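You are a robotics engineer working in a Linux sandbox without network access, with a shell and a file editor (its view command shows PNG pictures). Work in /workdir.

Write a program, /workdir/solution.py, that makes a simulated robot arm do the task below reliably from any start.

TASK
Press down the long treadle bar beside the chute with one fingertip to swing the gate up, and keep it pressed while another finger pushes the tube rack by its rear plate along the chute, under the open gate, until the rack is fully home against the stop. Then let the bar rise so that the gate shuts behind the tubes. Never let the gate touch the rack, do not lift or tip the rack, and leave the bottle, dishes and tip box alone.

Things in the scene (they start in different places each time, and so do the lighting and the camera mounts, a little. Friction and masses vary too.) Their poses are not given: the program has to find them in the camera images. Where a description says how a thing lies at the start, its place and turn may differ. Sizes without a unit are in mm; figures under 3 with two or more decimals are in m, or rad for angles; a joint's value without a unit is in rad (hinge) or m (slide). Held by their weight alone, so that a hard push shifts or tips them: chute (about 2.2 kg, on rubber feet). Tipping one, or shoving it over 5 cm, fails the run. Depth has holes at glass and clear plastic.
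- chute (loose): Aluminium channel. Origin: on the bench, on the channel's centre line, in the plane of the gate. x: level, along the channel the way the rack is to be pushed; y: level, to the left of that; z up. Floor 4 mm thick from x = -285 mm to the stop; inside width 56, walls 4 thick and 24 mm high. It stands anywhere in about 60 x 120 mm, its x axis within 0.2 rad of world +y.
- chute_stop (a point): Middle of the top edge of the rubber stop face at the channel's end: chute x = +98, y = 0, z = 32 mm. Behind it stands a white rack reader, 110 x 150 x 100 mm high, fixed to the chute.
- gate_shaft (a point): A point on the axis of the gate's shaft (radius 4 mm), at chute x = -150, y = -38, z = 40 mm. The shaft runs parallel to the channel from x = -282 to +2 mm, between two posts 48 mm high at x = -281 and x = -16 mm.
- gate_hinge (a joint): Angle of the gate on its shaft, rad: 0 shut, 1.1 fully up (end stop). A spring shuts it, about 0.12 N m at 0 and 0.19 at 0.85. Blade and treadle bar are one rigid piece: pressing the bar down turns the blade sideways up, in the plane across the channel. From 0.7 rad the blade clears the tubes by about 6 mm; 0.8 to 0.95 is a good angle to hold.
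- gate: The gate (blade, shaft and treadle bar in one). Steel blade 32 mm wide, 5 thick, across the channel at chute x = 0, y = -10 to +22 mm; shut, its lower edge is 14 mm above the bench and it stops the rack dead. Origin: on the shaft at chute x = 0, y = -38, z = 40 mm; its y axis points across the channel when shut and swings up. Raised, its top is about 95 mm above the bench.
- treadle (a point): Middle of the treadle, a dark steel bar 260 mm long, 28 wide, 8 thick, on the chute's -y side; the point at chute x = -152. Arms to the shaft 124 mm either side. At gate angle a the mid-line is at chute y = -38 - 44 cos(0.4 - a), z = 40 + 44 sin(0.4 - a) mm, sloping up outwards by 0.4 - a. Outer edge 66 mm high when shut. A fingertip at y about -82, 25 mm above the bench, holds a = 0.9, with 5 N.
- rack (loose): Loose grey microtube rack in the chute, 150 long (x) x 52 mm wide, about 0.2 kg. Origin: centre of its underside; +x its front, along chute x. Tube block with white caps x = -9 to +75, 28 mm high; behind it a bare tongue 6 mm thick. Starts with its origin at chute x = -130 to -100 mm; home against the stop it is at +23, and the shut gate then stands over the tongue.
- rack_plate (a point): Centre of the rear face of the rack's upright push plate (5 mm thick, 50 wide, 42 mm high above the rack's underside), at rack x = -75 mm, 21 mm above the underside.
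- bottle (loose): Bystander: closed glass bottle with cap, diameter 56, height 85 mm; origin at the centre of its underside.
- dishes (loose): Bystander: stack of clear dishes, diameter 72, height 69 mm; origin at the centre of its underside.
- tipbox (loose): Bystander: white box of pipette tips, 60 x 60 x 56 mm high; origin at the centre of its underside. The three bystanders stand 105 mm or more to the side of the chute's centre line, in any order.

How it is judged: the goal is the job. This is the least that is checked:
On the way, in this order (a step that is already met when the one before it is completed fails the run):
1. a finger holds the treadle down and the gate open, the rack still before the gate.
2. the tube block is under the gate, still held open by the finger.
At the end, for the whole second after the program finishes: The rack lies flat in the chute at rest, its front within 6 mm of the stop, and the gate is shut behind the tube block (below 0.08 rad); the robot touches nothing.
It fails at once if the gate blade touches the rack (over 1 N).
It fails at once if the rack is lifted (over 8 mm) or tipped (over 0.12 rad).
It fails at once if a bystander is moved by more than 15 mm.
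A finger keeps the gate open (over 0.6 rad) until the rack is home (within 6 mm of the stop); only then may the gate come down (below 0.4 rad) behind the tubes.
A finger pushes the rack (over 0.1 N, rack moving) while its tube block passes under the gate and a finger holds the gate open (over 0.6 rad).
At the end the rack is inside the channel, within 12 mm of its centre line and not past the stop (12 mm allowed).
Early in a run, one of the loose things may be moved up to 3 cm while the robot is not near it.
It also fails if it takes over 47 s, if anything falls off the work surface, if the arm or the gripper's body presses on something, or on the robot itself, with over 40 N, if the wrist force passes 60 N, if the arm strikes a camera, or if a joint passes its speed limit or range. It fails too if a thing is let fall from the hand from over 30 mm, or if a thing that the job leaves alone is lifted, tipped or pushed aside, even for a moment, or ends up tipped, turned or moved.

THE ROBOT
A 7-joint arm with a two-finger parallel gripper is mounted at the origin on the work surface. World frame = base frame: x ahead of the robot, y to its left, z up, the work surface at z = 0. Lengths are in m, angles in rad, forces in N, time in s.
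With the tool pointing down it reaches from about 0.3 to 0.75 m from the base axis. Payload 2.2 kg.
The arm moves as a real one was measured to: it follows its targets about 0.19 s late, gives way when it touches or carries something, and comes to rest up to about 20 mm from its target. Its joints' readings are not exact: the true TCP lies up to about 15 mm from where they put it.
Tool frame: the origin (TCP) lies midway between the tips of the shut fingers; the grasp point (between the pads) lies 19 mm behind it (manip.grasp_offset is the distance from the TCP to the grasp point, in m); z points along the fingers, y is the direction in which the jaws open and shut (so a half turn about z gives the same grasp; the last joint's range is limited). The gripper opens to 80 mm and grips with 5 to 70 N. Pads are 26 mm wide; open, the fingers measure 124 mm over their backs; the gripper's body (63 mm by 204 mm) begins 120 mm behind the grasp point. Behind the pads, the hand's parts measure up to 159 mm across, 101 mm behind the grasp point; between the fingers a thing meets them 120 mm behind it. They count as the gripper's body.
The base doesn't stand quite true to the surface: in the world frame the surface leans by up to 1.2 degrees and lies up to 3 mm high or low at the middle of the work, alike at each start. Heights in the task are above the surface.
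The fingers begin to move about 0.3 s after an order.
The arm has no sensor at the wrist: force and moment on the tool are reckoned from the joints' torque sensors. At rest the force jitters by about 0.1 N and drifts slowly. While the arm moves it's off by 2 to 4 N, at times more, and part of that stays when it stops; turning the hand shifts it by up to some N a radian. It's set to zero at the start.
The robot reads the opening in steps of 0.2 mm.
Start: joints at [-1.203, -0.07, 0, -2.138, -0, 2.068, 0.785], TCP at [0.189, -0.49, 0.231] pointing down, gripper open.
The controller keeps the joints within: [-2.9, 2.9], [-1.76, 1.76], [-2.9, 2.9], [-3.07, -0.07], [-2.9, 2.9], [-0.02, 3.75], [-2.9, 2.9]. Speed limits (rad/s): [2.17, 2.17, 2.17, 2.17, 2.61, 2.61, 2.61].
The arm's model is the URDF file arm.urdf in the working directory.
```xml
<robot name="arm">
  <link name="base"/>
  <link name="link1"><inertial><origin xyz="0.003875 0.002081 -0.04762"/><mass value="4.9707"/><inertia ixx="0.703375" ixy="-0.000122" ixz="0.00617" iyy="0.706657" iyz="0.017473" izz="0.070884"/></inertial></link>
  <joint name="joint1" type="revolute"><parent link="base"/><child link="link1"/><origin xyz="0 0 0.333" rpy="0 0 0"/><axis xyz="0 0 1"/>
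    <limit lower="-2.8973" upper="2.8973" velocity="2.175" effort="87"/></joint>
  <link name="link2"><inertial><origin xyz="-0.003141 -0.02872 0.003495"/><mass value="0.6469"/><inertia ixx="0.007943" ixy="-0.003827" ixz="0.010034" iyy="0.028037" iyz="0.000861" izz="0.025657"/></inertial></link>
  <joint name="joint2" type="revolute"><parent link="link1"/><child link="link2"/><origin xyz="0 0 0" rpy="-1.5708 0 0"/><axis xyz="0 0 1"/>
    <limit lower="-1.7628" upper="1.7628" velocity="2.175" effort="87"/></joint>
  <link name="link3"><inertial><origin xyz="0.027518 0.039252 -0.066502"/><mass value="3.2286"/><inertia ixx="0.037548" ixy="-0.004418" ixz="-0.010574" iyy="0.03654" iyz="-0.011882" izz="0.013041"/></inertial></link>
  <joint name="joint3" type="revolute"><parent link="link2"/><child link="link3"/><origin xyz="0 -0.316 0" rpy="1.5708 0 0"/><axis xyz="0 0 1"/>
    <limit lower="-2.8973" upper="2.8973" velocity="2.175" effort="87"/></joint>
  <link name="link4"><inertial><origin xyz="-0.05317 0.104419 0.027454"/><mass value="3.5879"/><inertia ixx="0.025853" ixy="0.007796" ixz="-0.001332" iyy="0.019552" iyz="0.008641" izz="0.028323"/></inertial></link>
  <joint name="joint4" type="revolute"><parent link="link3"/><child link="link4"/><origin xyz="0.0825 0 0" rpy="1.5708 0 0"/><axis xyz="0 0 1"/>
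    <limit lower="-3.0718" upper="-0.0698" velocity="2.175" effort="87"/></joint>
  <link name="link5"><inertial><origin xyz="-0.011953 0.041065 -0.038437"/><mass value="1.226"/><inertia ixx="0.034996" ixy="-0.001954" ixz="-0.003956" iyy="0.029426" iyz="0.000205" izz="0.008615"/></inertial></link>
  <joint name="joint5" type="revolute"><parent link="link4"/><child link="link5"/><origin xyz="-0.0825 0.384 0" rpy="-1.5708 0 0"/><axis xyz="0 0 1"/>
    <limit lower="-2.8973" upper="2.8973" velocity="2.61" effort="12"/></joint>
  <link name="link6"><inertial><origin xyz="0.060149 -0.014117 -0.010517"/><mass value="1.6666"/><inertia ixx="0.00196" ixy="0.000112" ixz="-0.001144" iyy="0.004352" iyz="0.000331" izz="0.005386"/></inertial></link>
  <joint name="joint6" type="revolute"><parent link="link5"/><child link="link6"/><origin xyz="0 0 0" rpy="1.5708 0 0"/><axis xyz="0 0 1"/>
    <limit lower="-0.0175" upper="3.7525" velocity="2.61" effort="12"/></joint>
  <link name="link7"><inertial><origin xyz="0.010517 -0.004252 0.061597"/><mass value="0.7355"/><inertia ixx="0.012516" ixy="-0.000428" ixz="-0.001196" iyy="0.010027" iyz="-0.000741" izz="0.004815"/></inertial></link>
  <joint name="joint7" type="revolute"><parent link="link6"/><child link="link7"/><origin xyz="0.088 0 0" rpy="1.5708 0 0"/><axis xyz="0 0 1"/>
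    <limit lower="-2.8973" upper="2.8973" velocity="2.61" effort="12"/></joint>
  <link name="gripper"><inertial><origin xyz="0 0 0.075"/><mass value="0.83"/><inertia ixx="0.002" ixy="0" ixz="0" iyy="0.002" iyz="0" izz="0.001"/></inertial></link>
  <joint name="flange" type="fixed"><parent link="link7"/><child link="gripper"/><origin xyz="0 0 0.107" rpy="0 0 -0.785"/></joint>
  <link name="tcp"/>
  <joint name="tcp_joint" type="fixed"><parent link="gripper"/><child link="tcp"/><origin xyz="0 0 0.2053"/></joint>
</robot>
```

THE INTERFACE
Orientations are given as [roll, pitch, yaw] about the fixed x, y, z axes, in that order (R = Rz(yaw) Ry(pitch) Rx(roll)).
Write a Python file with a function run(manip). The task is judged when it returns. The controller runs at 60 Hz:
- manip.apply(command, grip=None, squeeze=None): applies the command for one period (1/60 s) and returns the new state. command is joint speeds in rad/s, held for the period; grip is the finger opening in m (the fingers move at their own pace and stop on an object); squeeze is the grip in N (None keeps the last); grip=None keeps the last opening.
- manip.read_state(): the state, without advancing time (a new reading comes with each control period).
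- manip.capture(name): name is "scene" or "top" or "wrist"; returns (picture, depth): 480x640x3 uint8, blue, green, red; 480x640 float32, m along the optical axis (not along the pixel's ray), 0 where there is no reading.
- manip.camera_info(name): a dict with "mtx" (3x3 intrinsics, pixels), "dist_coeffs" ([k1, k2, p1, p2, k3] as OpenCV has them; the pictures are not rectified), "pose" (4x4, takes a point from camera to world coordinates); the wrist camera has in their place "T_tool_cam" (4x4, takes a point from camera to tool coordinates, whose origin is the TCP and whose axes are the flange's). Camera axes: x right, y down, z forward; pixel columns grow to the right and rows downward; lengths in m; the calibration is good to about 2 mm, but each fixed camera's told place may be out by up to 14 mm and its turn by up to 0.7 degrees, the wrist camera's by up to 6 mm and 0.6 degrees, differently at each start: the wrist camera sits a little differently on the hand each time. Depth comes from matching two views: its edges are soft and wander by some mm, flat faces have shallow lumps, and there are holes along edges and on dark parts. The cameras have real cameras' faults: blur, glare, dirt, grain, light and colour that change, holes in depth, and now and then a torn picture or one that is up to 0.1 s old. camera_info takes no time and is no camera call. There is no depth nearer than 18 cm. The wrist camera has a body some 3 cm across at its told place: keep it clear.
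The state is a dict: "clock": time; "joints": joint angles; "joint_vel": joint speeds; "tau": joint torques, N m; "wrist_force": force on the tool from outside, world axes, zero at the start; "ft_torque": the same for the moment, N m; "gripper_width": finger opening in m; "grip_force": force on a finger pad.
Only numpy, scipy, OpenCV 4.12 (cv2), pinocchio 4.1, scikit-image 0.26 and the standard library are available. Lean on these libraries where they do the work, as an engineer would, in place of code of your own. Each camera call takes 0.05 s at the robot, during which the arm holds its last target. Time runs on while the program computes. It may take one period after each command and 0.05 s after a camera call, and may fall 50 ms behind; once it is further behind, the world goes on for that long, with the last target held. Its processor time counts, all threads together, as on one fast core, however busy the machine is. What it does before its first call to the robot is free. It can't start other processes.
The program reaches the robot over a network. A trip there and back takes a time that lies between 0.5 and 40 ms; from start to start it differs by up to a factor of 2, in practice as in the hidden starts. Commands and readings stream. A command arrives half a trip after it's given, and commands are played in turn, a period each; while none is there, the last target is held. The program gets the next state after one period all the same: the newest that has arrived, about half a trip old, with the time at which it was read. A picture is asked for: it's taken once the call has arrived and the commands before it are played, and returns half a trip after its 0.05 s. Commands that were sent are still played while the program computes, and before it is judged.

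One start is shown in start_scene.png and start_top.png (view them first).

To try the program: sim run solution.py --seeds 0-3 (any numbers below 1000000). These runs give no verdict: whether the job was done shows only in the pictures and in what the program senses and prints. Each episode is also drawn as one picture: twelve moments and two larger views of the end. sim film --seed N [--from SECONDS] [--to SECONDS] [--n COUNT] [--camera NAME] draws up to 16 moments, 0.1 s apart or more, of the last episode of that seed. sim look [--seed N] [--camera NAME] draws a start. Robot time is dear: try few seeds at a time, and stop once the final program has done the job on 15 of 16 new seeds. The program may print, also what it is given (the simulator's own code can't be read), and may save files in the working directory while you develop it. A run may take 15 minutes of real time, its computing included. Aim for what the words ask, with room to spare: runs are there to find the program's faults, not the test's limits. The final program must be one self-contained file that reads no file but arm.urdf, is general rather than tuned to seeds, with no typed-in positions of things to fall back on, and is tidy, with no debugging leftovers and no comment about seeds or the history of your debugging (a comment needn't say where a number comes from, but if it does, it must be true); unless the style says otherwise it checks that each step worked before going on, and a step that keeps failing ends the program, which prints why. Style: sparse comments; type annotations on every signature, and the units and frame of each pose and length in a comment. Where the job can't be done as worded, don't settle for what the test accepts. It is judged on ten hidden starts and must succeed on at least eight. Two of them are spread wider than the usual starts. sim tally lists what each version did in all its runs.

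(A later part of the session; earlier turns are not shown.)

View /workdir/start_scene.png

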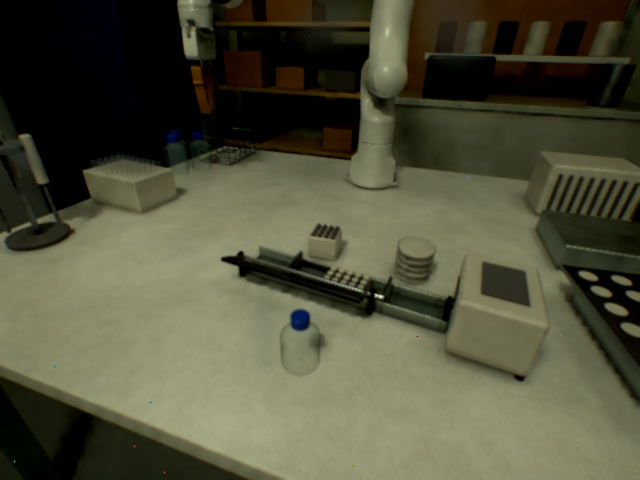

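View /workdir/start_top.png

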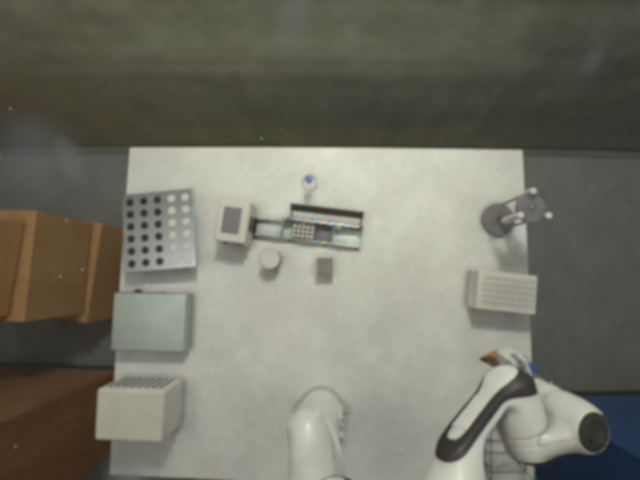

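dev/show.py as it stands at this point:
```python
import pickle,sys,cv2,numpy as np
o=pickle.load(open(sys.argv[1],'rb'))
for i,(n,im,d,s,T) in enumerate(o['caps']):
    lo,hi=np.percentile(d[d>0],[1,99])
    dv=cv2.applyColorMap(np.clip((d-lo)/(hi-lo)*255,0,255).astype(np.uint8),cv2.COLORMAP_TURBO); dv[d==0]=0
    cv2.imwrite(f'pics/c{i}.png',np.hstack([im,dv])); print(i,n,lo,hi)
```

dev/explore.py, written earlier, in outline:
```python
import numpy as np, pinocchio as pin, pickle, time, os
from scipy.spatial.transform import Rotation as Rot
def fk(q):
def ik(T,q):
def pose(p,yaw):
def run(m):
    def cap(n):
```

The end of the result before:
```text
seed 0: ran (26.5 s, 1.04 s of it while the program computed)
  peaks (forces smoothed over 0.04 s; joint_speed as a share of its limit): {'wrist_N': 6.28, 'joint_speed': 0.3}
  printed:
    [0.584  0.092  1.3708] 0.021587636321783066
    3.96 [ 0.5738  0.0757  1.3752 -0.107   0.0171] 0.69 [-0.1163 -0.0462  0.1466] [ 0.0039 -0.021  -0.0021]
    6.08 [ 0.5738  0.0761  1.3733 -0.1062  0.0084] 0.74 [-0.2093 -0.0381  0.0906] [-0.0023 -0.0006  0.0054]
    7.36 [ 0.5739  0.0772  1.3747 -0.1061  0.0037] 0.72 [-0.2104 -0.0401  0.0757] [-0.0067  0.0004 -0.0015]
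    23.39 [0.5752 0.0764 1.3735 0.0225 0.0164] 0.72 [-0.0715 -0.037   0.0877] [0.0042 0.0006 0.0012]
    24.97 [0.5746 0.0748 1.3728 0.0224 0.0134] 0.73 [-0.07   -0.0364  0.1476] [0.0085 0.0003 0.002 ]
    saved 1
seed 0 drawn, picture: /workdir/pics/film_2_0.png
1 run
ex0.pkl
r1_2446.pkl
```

```bash
cd /workdir; cat > dev/show.py <<'EOF'
import pickle,sys,cv2,numpy as np
o=pickle.load(open(sys.argv[1],'rb')); rows=[]
for i in map(int,sys.argv[2:]):
    n,im,d,s,T=o['caps'][i]
    lo,hi=np.percentile(d[d>0],[1,99])
    dv=cv2.applyColorMap(np.clip((d-lo)/(hi-lo)*255,0,255).astype(np.uint8),cv2.COLORMAP_TURBO); dv[d==0]=0
    rows.append(np.hstack([im,dv])); print(i,n,s['clock'],lo,hi)
cv2.imwrite('pics/c.png',np.vstack(rows))
EOF
python3 dev/show.py dev/data/r1_*.pkl 3 4 10; cat > dev/logv.py <<'EOF'
import pickle,sys,numpy as np,pinocchio as pin
sys.path.insert(0,'dev'); from explore import fk
np.set_printoptions(precision=1,suppress=True,linewidth=180)
o=pickle.load(open(sys.argv[1],'rb')); C=o['note']['C']; Ci=np.linalg.inv(C); t0,t1,st=float(sys.argv[2]),float(sys.argv[3]),int(sys.argv[4])
for c,s in o['log'][::st]:
    if t0<s['clock']<t1:
        H=Ci@fk(s['joints'])@np.diag([1,-1,-1,1.]); print(round(s['clock'],2),H[:3,3]*1000,pin.rpy.matrixToRpy(H[:3,:3])*1000,Ci[:3,:3]@s['wrist_force'],round(s['gripper_width']*1000,1),round(s['grip_force'],1))
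EOF
python3 dev/logv.py dev/data/r1_*.pkl 3 24 10
```

View /workdir/pics/c.png

View /workdir/pics/film_2_0.png

```text
3 wrist 7.3583 0.18378119841217994 0.3091272637248039
4 wrist 10.1333 0.1817626203596592 0.24764289274811743
10 wrist 19.6417 0.1820966951549053 0.2429270081222057
3.16 [-131.9  -36.9  150.2] [ -0.8 -16.  -72.7] [-9.2  3.  -1.8] 80.5 0.0
3.33 [-120.4  -43.3  149.3] [  0.4 -18.4 -18.3] [-8.6  3.5 -0.6] 80.5 0.0
3.49 [-116.4  -46.   148.4] [  0.7 -19.8   1.4] [-8.5  4.6 -0.3] 80.5 0.0
3.66 [-117.8  -46.1  148.3] [  1.4 -20.1  -1.8] [-8.9  4.4 -1.2] 80.5 0.0
3.83 [-118.   -46.1  148.3] [  1.5 -20.   -2.2] [-8.6  4.3 -1.1] 80.5 0.0
4.21 [-117.5  -46.   148.3] [  1.4 -20.1  -1.4] [-8.5  4.4 -0.9] 80.5 0.0
4.38 [-118.5  -44.4  146.8] [  4.8 -19.6  -2.8] [-7.6  4.1 -0.8] 80.5 0.0
4.54 [-131.9  -41.7  139.6] [  7.2 -19.3 -13.8] [-7.7  3.3  0.2] 80.5 0.0
4.71 [-149.2  -39.9  131.1] [  4.5 -17.7 -10.2] [-8.1  3.4  0.1] 80.5 0.0
4.88 [-162.3  -39.   122.7] [ -2.9 -11.6  -2.2] [-7.4  3.5 -0.8] 80.5 0.0
5.04 [-182.1  -39.7  110.8] [-4.3 -5.4 -1.1] [-8.6  2.4  0.1] 80.5 0.0
5.21 [-195.7  -39.    99.9] [ 0.6 -2.3  0. ] [-9.4  4.2 -0.2] 80.5 0.0
5.38 [-204.7  -38.2   95.4] [-1.1 -0.9  0.8] [-7.5  3.5 -0.3] 80.5 0.0
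5.54 [-212.4  -38.2   92.2] [-4.4  0.8 -0.1] [-9.3  2.6 -1. ] 80.5 0.0
5.71 [-211.   -37.7   90.5] [-1.9  0.1  3.2] [-9.2  2.5 -0.8] 80.5 0.0
5.88 [-210.   -37.9   90.6] [-2.5 -0.3  4.6] [-8.6  2.7 -0.8] 80.5 0.0
6.22 [-211.8  -37.9   90.6] [-2.5  0.4  1.9] [-8.6  2.4 -1.5] 80.5 0.0
6.39 [-212.1  -37.8   90.6] [-2.4  0.6  1.5] [-8.3  2.3 -1.5] 80.5 0.0
6.56 [-211.8  -38.4   88.3] [-3.4  0.5  2. ] [-8.6  2.9 -0.2] 80.5 0.0
6.72 [-210.3  -37.4   75.5] [ 1.9 -0.1  4.3] [-7.2  3.  -1.7] 80.5 0.0
6.89 [-210.   -38.1   71. ] [ 1.3 -0.3  4.2] [-7.6  4.1 -0.8] 80.5 0.0
7.06 [-210.1  -38.9   73. ] [-2.2 -0.2  0.6] [-8.   4.5 -1.6] 80.5 0.0
7.22 [-210.4  -40.1   75.7] [-6.7  0.2 -1.4] [-7.3  4.  -1.1] 80.5 0.0
7.57 [-210.2  -39.7   75.6] [-5.6  0.4 -1.7] [-7.4  3.2 -1.5] 80.5 0.0
7.73 [-210.4  -38.6   74.8] [-3.4  0.4 -2.1] [-7.   2.6 -1.6] 80.5 0.0
7.9 [-210.2  -35.8   72.6] [ 2.   0.3 -1.9] [-7.2  2.2 -0.6] 80.5 0.0
8.07 [-210.1  -34.    68.5] [ 8.6  0.1 -1.7] [-7.6  2.4 -0.1] 80.5 0.0
8.23 [-209.9  -36.7   61.4] [ 2.4 -0.1 -1.4] [-8.7  3.4  2.8] 80.5 1.4
8.4 [-209.8  -38.    58.5] [-0.9 -0.2 -1.3] [-8.7  4.3  3.8] 80.5 1.4
8.57 [-209.6  -39.9   52.2] [-5.3 -0.4 -1. ] [-8.1  2.1  4.3] 80.5 1.7
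8.73 [-209.4  -40.2   43.8] [-4.5 -0.3 -0.2] [-8.3  0.7  3.3] 80.5 1.9
8.9 [-209.3  -40.1   39. ] [-3.4 -0.2  0.3] [-8.2  0.3  3.3] 80.5 1.9
9.07 [-209.2  -39.7   33.6] [-2.1 -0.1  0.5] [-9.7  0.5  3.4] 80.5 2.1
9.23 [-209.1  -38.7   28.3] [-0.5 -0.   0.5] [-8.8  0.3  3.4] 80.5 2.1
9.4 [-209.   -38.    25.8] [ 0.3 -0.   0.1] [-8.3 -0.2  3.4] 80.5 2.1
9.57 [-209.   -37.5   24.3] [0.8 0.  0.2] [-8.6  0.1  3.3] 80.5 2.1
9.73 [-209.   -37.3   23.5] [1.5 0.  0.1] [-9.   0.5  3.2] 80.5 2.0
9.9 [-209.   -37.4   23.5] [1.2 0.  0.1] [-9.1  0.8  3.6] 80.5 2.0
10.07 [-209.   -37.5   23.5] [1. 0. 0.] [-9.2  1.1  3.8] 80.5 2.0
10.33 [-209.   -37.5   23.6] [0.8 0.1 0.1] [-9.   1.2  3.9] 80.5 2.0
10.5 [-208.7  -37.6   23.6] [ 0.7  0.3 -0.9] [-9.8  1.5  3.9] 80.5 2.0
10.67 [-207.2  -37.9   23.7] [-0.1  2.2 -2.7] [-12.5   0.8   4. ] 80.5 2.0
10.83 [-201.6  -38.    23.8] [-0.3  2.2 -0.7] [-12.1   1.6   4.2] 80.5 2.0
11.0 [-194.7  -38.1   23.9] [-0.5  2.1  1.3] [-11.    1.2   2.2] 80.5 2.0
11.17 [-190.7  -38.2   24. ] [-0.6  2.1  0.6] [-12.4   1.9   1.7] 80.5 2.0
11.33 [-183.8  -38.2   24.1] [-0.9  2.1  1.1] [-12.6   2.5   1.5] 80.5 2.2
11.5 [-177.5  -38.1   24.2] [-1.1  2.   1. ] [-12.1   2.    1.8] 80.5 2.2
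11.67 [-171.9  -38.    24.3] [-1.3  2.   0.8] [-12.1   1.7   2.5] 80.5 2.2
11.83 [-165.5  -37.8   24.4] [-1.5  1.9  1. ] [-11.9   0.6   2.3] 80.5 2.2
12.0 [-160.5  -37.5   24.5] [-1.5  0.9  0.4] [-12.1  -0.    2. ] 80.5 2.2
12.17 [-156.2  -37.3   24.6] [-1.6  0.4 -0.1] [-12.2   0.3   2. ] 80.5 2.3
12.33 [-152.6  -37.4   24.4] [-1.7 -0.   0. ] [-11.3   1.9   3.3] 80.5 2.3
12.5 [-150.6  -37.8   23.7] [-1.3 -0.2  0.1] [-11.3   1.8   3.4] 80.5 2.2
12.67 [-149.6  -38.2   23.6] [-1.7 -0.3  0.1] [-11.    2.1   3. ] 80.5 2.1
12.83 [-149.6  -38.2   23.7] [-1.2 -0.2  0. ] [-10.8   1.7   2.9] 80.5 2.1
13.0 [-149.6  -38.2   23.9] [-0.6 -0.1 -0. ] [-11.    1.6   2.9] 80.5 2.1
13.28 [-149.6  -38.2   23.9] [-0.4 -0.1  0. ] [-11.1   1.4   2.8] 80.5 2.1
13.44 [-149.6  -38.2   24. ] [-0.3 -0.1 -0.3] [-11.2   1.7   2.8] 80.5 2.1
13.61 [-146.9  -38.3   24.1] [-0.6 -0.2 -0.8] [-12.1   0.9   2.8] 80.5 2.2
13.78 [-140.2  -38.3   24.2] [-0.8 -0.2  0.1] [-11.7   0.2   2.3] 80.5 2.2
13.94 [-136.1  -38.1   24.2] [-0.4 -0.1 -0.3] [-12.1   1.8   2.9] 80.5 2.2
14.11 [-129.6  -38.    24.2] [-0.1 -0.1 -0.3] [-11.8   1.8   3.4] 80.5 2.3
14.28 [-121.5  -37.8   24. ] [ 0.1 -0.1  0.2] [-11.9   1.9   3.2] 80.5 2.3
14.44 [-115.5  -37.9   23.9] [ 0.3 -0.  -0.3] [-13.    1.2   3.1] 80.5 2.3
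14.61 [-107.5  -37.9   24. ] [ 0.  -0.1 -0. ] [-13.1   1.    2.8] 80.5 2.3
14.78 [-100.3  -37.9   24. ] [ 0.2 -0.   0. ] [-11.8   1.1   2.3] 80.5 2.3
14.94 [-94.8 -38.   24. ] [ 0.2  0.  -0.2] [-12.5   0.7   2.4] 80.5 2.3
15.11 [-88.5 -38.   24. ] [-0.  0.  0.] [-12.6   1.6   3.5] 80.5 2.3
15.28 [-84.6 -38.   23.9] [ 0.2  0.1 -0.1] [-13.    1.5   3.5] 80.5 2.3
15.44 [-81.8 -38.   24. ] [-0.   0.1 -0.1] [-13.2   1.6   2.9] 80.5 2.3
15.61 [-79.8 -38.   24. ] [-0.   0.1  0.1] [-13.2   1.3   2.9] 80.5 2.3
15.78 [-79.7 -38.   23.9] [ 0.2  0.1 -0. ] [-12.9   0.9   2.6] 80.5 2.2
15.94 [-79.7 -38.   23.9] [ 0.1  0.1 -0.1] [-12.7   1.1   2.6] 80.5 2.2
16.21 [-79.7 -38.   23.9] [ 0.1  0.1 -0.1] [-12.8   1.1   2.6] 80.5 2.2
16.38 [-79.7 -38.   23.9] [ 0.2  0.1 -0.1] [-12.8   1.2   2.7] 80.5 2.2
16.54 [-79.7 -38.   23.9] [ 0.1  0.1 -0.1] [-12.8   1.1   2.7] 80.5 2.2
16.71 [-79.7 -38.   23.9] [ 0.1  0.1 -0.2] [-12.9   1.2   2.5] 80.5 2.2
16.88 [-78.2 -38.1  24.1] [-0.4 -0.  -0.2] [-12.9   0.4   2.6] 80.5 2.2
17.04 [-75.6 -38.   24.2] [-0.4 -0.1  0.1] [-13.1   0.6   3. ] 80.5 2.2
17.21 [-75.3 -38.   24.1] [ 0.3  0.1 -0.4] [-13.3   0.8   3.1] 80.5 2.3
17.38 [-72.8 -38.   24.2] [-0.2 -0.1  0.3] [-13.6   0.4   2.9] 80.5 2.3
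17.54 [-70.7 -38.   24.1] [-0.  -0.   0.2] [-14.7   0.9   2.5] 80.5 2.3
17.71 [-70. -38.  24.] [ 0.3  0.1 -0.3] [-14.5   1.4   2.1] 80.5 2.3
17.88 [-67. -38.  24.] [-0.3 -0.1  0.3] [-12.9   1.7   2. ] 80.5 2.3
18.04 [-65.7 -38.   23.9] [ 0.1  0.1 -0.1] [-13.1   0.9   2.8] 80.5 2.3
18.21 [-64.6 -38.   24. ] [ 0.1  0.1 -0.2] [-13.2   1.4   2.3] 80.5 2.3
18.38 [-61.9 -38.   24. ] [-0.2 -0.   0.4] [-13.5   0.8   2.5] 80.5 2.3
18.54 [-61.5 -38.   24. ] [0.1 0.1 0.1] [-14.    0.7   2.9] 80.5 2.3
18.71 [-60.6 -38.   24. ] [ 0.   0.1 -0.2] [-13.8   1.1   2.5] 80.5 2.3
18.88 [-59.3 -38.   24. ] [-0.   0.1  0.3] [-14.4   0.7   2.2] 80.5 2.7
19.04 [-59.2 -38.   24. ] [0.  0.1 0.3] [-14.8   0.4   2.3] 80.5 3.0
19.21 [-59.3 -38.   24. ] [0.1 0.1 0.3] [-14.5   0.3   2.4] 80.5 2.9
19.38 [-59.3 -38.   24. ] [0.1 0.1 0.3] [-14.5   0.6   2.3] 80.5 2.9
19.54 [-59.3 -38.   24. ] [0.2 0.1 0.2] [-14.6   0.5   2.4] 80.5 3.0
19.81 [-59.3 -38.   24. ] [0.1 0.1 0. ] [-14.5   0.4   2.5] 80.5 3.0
19.98 [-59.4 -38.1  24. ] [ 0.1  0.2 -0.2] [-12.9   0.8   2.6] 80.5 2.4
20.14 [-61.  -38.4  24. ] [ 0.2  0.1 -3. ] [-6.5  1.6  2.7] 80.5 2.0
20.31 [-67.  -39.6  23.8] [ 0.6  0.  -8.1] [-5.9  1.5  2.6] 80.5 1.9
20.48 [-73.7 -39.4  22.6] [ 3.4  0.6 -4.7] [-6.7 -0.9  2. ] 80.5 2.0
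20.64 [-73.3 -39.1  22.5] [ 3.8  0.4 -3.7] [-8.4 -2.1  1.4] 80.5 2.0
20.81 [-73.3 -39.1  23.3] [ 1.7 -0.1 -1.9] [-8.5 -2.1  1.5] 80.5 2.0
21.02 [-73.  -38.5  24.4] [-0.6 -0.9 -1.3] [-8.9 -2.4  1.1] 80.5 2.1
21.19 [-72.8 -38.8  25.1] [-1.8 -1.2 -1. ] [-9.7 -1.9  1.2] 80.5 2.0
21.36 [-72.  -39.4  29.5] [-7.2 -2.2 -0. ] [-9.5 -0.3  2.4] 80.5 1.9
21.52 [-71.2 -37.2  36.9] [-2.4 -0.8  2.4] [-7.9  0.3  1. ] 80.5 1.8
21.69 [-71.5 -36.2  44.8] [-0.3  0.   2.5] [-7.7  0.6  1. ] 80.5 1.7
21.86 [-71.8 -34.9  51.9] [2.7 1.1 2.5] [-7.4  1.6  1.5] 80.5 1.5
22.02 [-72.2 -33.2  59.8] [9.2 2.7 2.4] [-7.6  5.1  0.7] 80.5 1.1
22.19 [-71.6 -36.5  67.7] [1.6 0.7 1.5] [-7.9  3.  -1.7] 80.5 0.0
22.36 [-71.5 -38.3  76.3] [ 2.   0.3 -0.2] [-7.4  3.3 -1. ] 80.5 0.0
22.52 [-72.  -37.9  84.1] [ 0.6  0.2 -1. ] [-7.6  2.6 -1.2] 80.5 0.0
22.69 [-72.1 -38.1  88.1] [-1.6 -0.3 -1.2] [-8.5  2.7 -1.8] 80.5 0.0
22.86 [-72.2 -37.7  89.5] [ 0.5  0.2 -1.4] [-7.8  2.7 -1.6] 80.5 0.0
23.02 [-72.2 -38.   90.3] [ 0.2  0.1 -1.3] [-8.4  2.8 -1.3] 80.5 0.0
23.19 [-72.1 -38.   90.3] [ 0.3 -0.1 -0.4] [-8.4  2.9 -1.4] 80.5 0.0
23.53 [-72.1 -38.   90.3] [ 0.2 -0.1  0. ] [-8.2  2.9 -1.2] 80.5 0.0
23.7 [-72.1 -38.   90.8] [ 0.4 -0.   0.1] [-8.5  3.  -1.7] 80.5 0.0
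23.87 [-71.8 -38.5 103.3] [1.6 0.1 0.1] [-8.9  3.2 -2.6] 80.5 0.0
```

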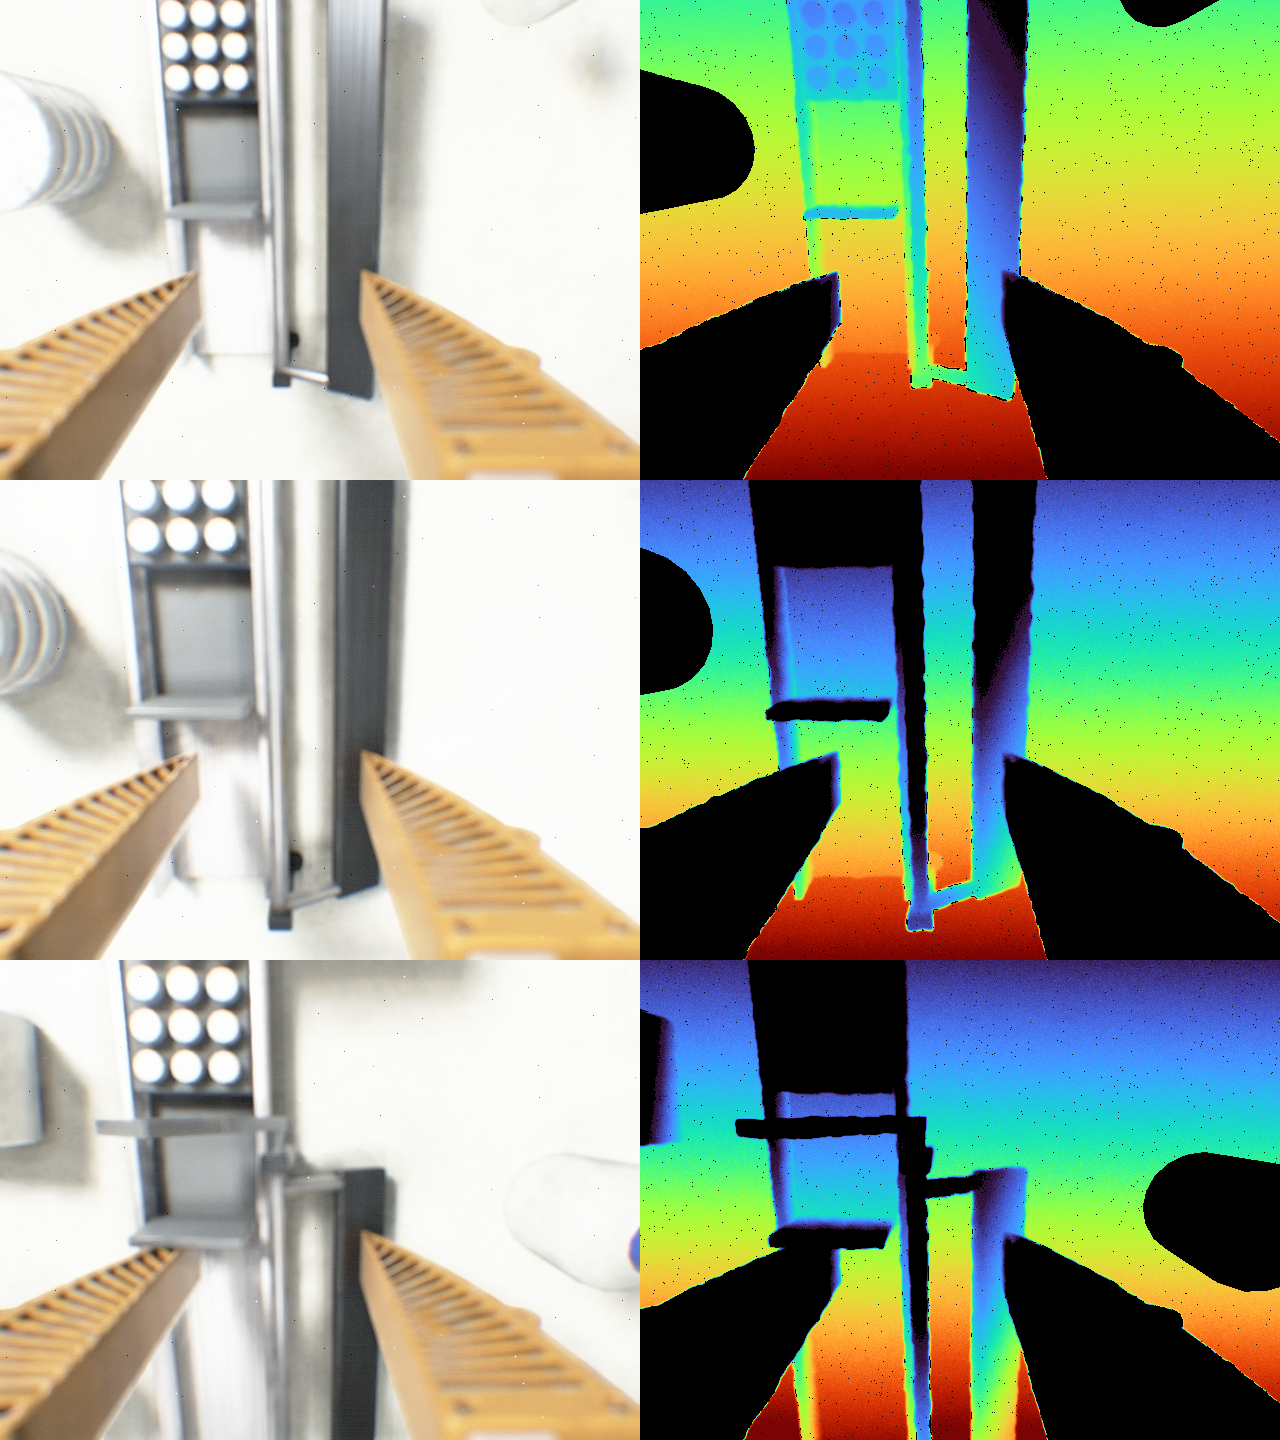

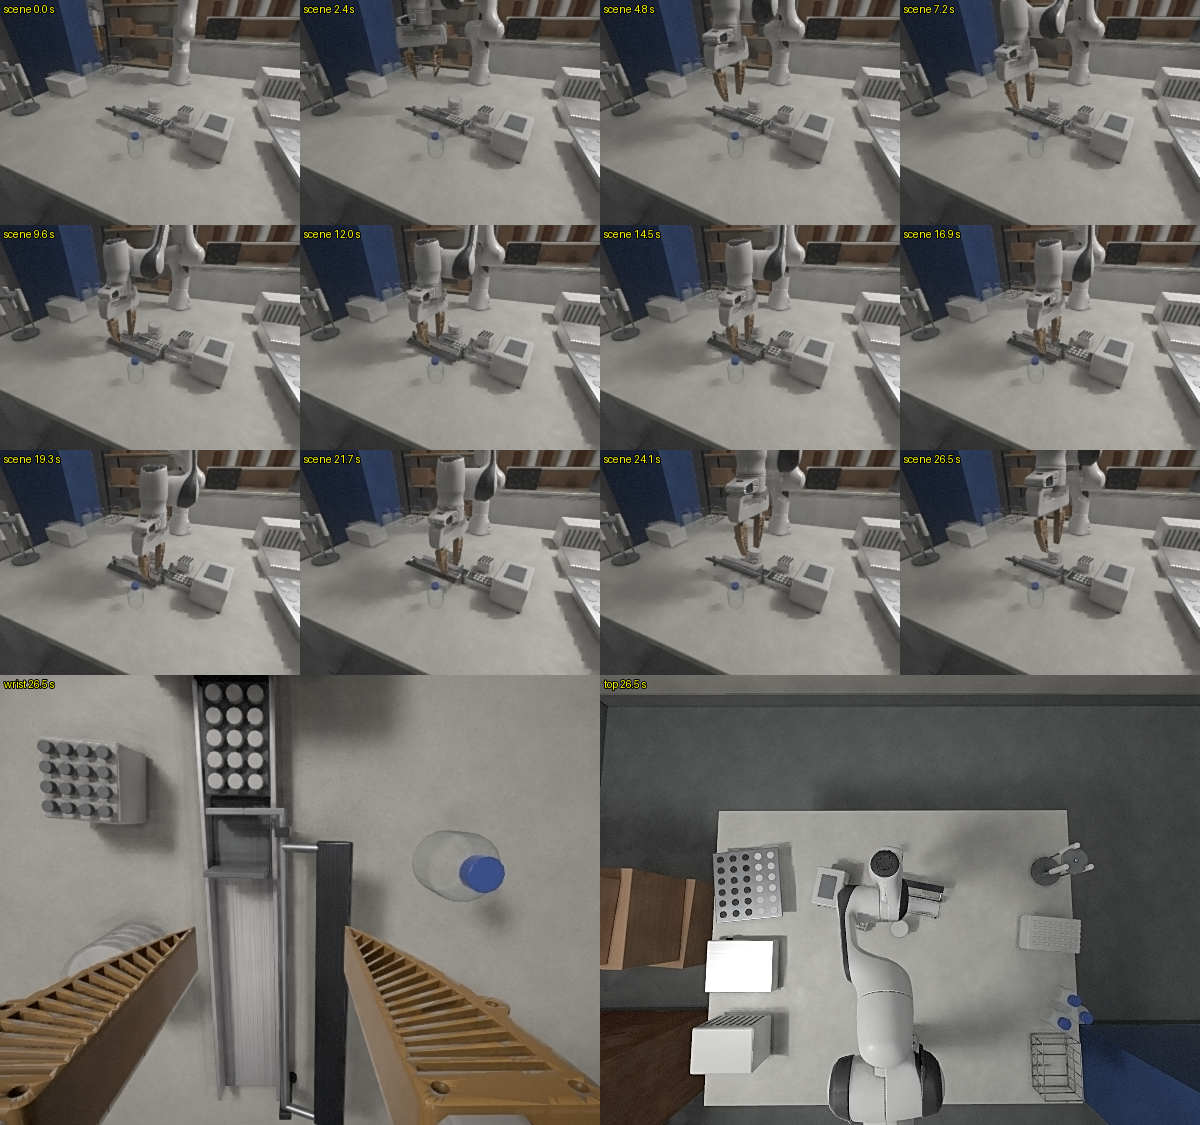

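```bash
cd /workdir; cat > dev/an3.py <<'EOF'
import sys,pickle,time,glob; sys.path.insert(0,'.'); sys.path.insert(0,'dev')
from percep0 import *
from explore import fk
np.set_printoptions(precision=4,suppress=True,linewidth=200)
o=pickle.load(open(glob.glob('dev/data/r1_*')[0],'rb'))
class M:
    def camera_info(s,n): return o[n+'_info']
    def capture(s,n): return o['caps'][s.i][1:3]
m=M(); wr=Camera(m,'wrist'); rows=[]
for i,rx,a in ((1,-.106,0),(2,-.106,0),(4,-.106,.87),(6,-.06,.87),(8,0,.87),(10,.023,.87),(13,.023,0)):
    m.i=i; T=fk(o['caps'][i][3]['joints']); W=T@wr.info['T_tool_cam']
    P=transform(W,wr.cloud(2)); B=fit_bench(P); P=transform(np.linalg.inv(B),P)
    f,sc=refine_chute(P,np.r_[0.5739,0.0772,1.3747,rx,a],(0.002,0.001)); Ci=np.linalg.inv(B@planar(*f[:3])); print(i,f,sc,(Ci@T)[:3,3])
    L=transform(Ci@W,wr.cloud(1))
    if i in (1,2):
        for nm,k in (('cap row',abs(L[:,1])<.003),('between',abs(L[:,1]-.008)<.001)):
            Q=L[k]; print(nm,[(int(x*1000),round(1000*np.median(Q[abs(Q[:,0]-f[3]-x)<.001,2]))) for x in np.arange(-.084,.112,.002) if (abs(Q[:,0]-f[3]-x)<.001).any()])
    e=[np.arange(-.11,.05,.001),np.arange(-.31,.11,.001)]
    c=np.histogram2d(L[:,1],L[:,0],e)[0]; h=np.histogram2d(L[:,1],L[:,0],e,weights=L[:,2])[0]/np.maximum(c,1)
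    X,Y=np.meshgrid(e[1][:-1]+.0005,e[0][:-1]+.0005); H=model_height(X,Y,f[3],f[4],.0007)
    a=cv2.applyColorMap(np.clip(h/.07*255,0,255).astype(np.uint8),cv2.COLORMAP_TURBO);a[c==0]=0
    b=cv2.applyColorMap(np.clip((h-H)/.03*255+128,0,255).astype(np.uint8),cv2.COLORMAP_TURBO);b[c==0]=0
    if i!=8: rows.append(np.hstack([a,b]))
cv2.imwrite('pics/h.png',cv2.resize(np.vstack(rows),None,fx=2,fy=2,interpolation=0))
EOF
python3 dev/an3.py
```

View /workdir/pics/h.png

```text
1 [ 0.5737  0.0758  1.3757 -0.1073  0.0156] 0.6866847826086957 [-0.1164 -0.0462  0.1466]
cap row [(-84, 24), (-82, 28), (-78, 37), (-76, 40), (-74, 44), (-72, 46), (-69, 31), (-67, 11), (-65, 10), (-63, 10), (-61, 11), (-59, 10), (-57, 10), (-55, 10), (-53, 10), (-51, 11), (-49, 11), (-47, 11), (-45, 11), (-43, 10), (-41, 10), (-39, 11), (-37, 10), (-35, 10), (-33, 11), (-31, 11), (-29, 10), (-27, 10), (-25, 11), (-23, 11), (-21, 10), (-19, 10), (-17, 10), (-15, 10), (-13, 11), (-11, 13), (-9, 18), (-7, 23), (-5, 27), (-3, 141), (-1, 154), (0, 32), (2, 32), (4, 32), (6, 31), (8, 26), (10, 27), (12, 31), (14, 32), (16, 32), (18, 33), (20, 33), (22, 32), (24, 26), (26, 27), (28, 31), (30, 32), (32, 33), (34, 33), (36, 32), (38, 32), (40, 27), (42, 26), (44, 31), (46, 32), (48, 33), (50, 32), (52, 33), (54, 31), (56, 27), (58, 26), (60, 30), (62, 32), (64, 33), (66, 33), (68, 33), (70, 32), (72, 27), (74, 25), (76, 20), (78, 9), (80, 5), (82, 4), (84, 5), (86, 4), (88, 5), (90, 5), (92, 4), (94, 5), (96, 4), (98, 4), (100, 4), (102, 4), (104, 28), (106, 44), (108, 44), (110, 34)]
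between [(-82, 30), (-80, 31), (-74, 44), (-72, 46), (-69, 32), (-67, 11), (-65, 10), (-63, 11), (-61, 10), (-59, 11), (-57, 10), (-55, 10), (-53, 10), (-51, 10), (-49, 11), (-47, 11), (-45, 11), (-43, 11), (-41, 10), (-39, 10), (-37, 10), (-35, 11), (-33, 11), (-31, 11), (-29, 10), (-27, 11), (-25, 11), (-23, 10), (-21, 10), (-19, 11), (-17, 11), (-15, 11), (-13, 11), (-11, 12), (-9, 18), (-7, 24), (-5, 25), (-3, 26), (-1, 26), (0, 26), (2, 28), (4, 26), (6, 25), (8, 25), (10, 26), (12, 27), (14, 26), (16, 26), (18, 26), (20, 26), (22, 25), (24, 25), (26, 26), (28, 26), (30, 27), (32, 27), (34, 28), (36, 26), (38, 25), (40, 26), (42, 25), (44, 26), (46, 26), (48, 26), (50, 27), (52, 26), (54, 26), (56, 25), (58, 25), (60, 26), (62, 26), (64, 26), (66, 26), (68, 26), (70, 25), (72, 25), (74, 26), (76, 20), (78, 7), (80, 4), (82, 5), (84, 5), (86, 5), (88, 5), (90, 4), (92, 4), (94, 4), (96, 5), (98, 5), (100, 4), (102, 5), (104, 26), (106, 45), (108, 44), (110, 41)]
2 [ 0.5738  0.0759  1.3714 -0.1058  0.0105] 0.751432349052446 [-0.2089 -0.0384  0.0906]
cap row [(-84, 5), (-82, 8), (-80, 17), (-78, 25), (-76, 38), (-74, 46), (-72, 46), (-69, 29), (-67, 11), (-65, 10), (-63, 11), (-61, 10), (-59, 11), (-57, 10), (-55, 11), (-53, 10), (-51, 10), (-49, 10), (-47, 10), (-45, 10), (-43, 10), (-41, 10), (-39, 11), (-37, 11), (-35, 11), (-33, 11), (-31, 11), (-29, 11), (-27, 11), (-25, 11), (-23, 11), (-21, 10), (-19, 11), (-17, 11), (-15, 11), (-13, 11), (-11, 10), (-9, 12), (-7, 25), (-5, 26), (-3, 31), (-1, 32), (0, 33), (2, 32), (4, 33), (6, 32), (8, 27), (10, 26), (12, 31), (14, 32), (16, 33), (18, 33), (20, 33), (22, 31), (24, 27), (26, 26), (28, 31), (30, 32), (32, 32), (34, 32), (36, 33), (38, 32), (40, 29), (42, 26), (44, 30), (46, 32)]
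between [(-84, 4), (-82, 8), (-80, 18), (-78, 31), (-76, 32), (-74, 44), (-72, 47), (-69, 34), (-67, 10), (-65, 11), (-63, 11), (-61, 11), (-59, 11), (-57, 10), (-55, 11), (-53, 11), (-51, 10), (-49, 10), (-47, 10), (-45, 11), (-43, 11), (-41, 11), (-39, 11), (-37, 11), (-35, 10), (-33, 10), (-31, 10), (-29, 10), (-27, 10), (-25, 10), (-23, 11), (-21, 11), (-19, 11), (-17, 11), (-15, 11), (-13, 10), (-11, 10), (-9, 11), (-7, 23), (-5, 25), (-3, 25), (-1, 26), (0, 26), (2, 27), (4, 27), (6, 26), (8, 26), (10, 25), (12, 26), (14, 26), (16, 26), (18, 26), (20, 27), (22, 26), (24, 26), (26, 25), (28, 25), (30, 25), (32, 26), (34, 27), (36, 26), (38, 26), (40, 25), (42, 26), (44, 26), (46, 26), (48, 26)]
4 [ 0.5706  0.079   1.3824 -0.1068  0.8067] 0.7241794640168624 [-0.2104 -0.0395  0.0237]
6 [ 0.5735  0.0893  1.3822 -0.0735  0.8248] 0.6991525423728814 [-0.1616 -0.0398  0.0228]
8 [0.5719 0.0767 1.3831 0.0041 0.8645] 0.7224430791470907 [-0.0791 -0.0392  0.0215]
10 [0.5729 0.0763 1.3774 0.0246 0.8746] 0.7071651090342679 [-0.0581 -0.0387  0.0212]
13 [0.5755 0.0765 1.3734 0.0224 0.0111] 0.7202432667245873 [-0.0716 -0.0368  0.0877]
```

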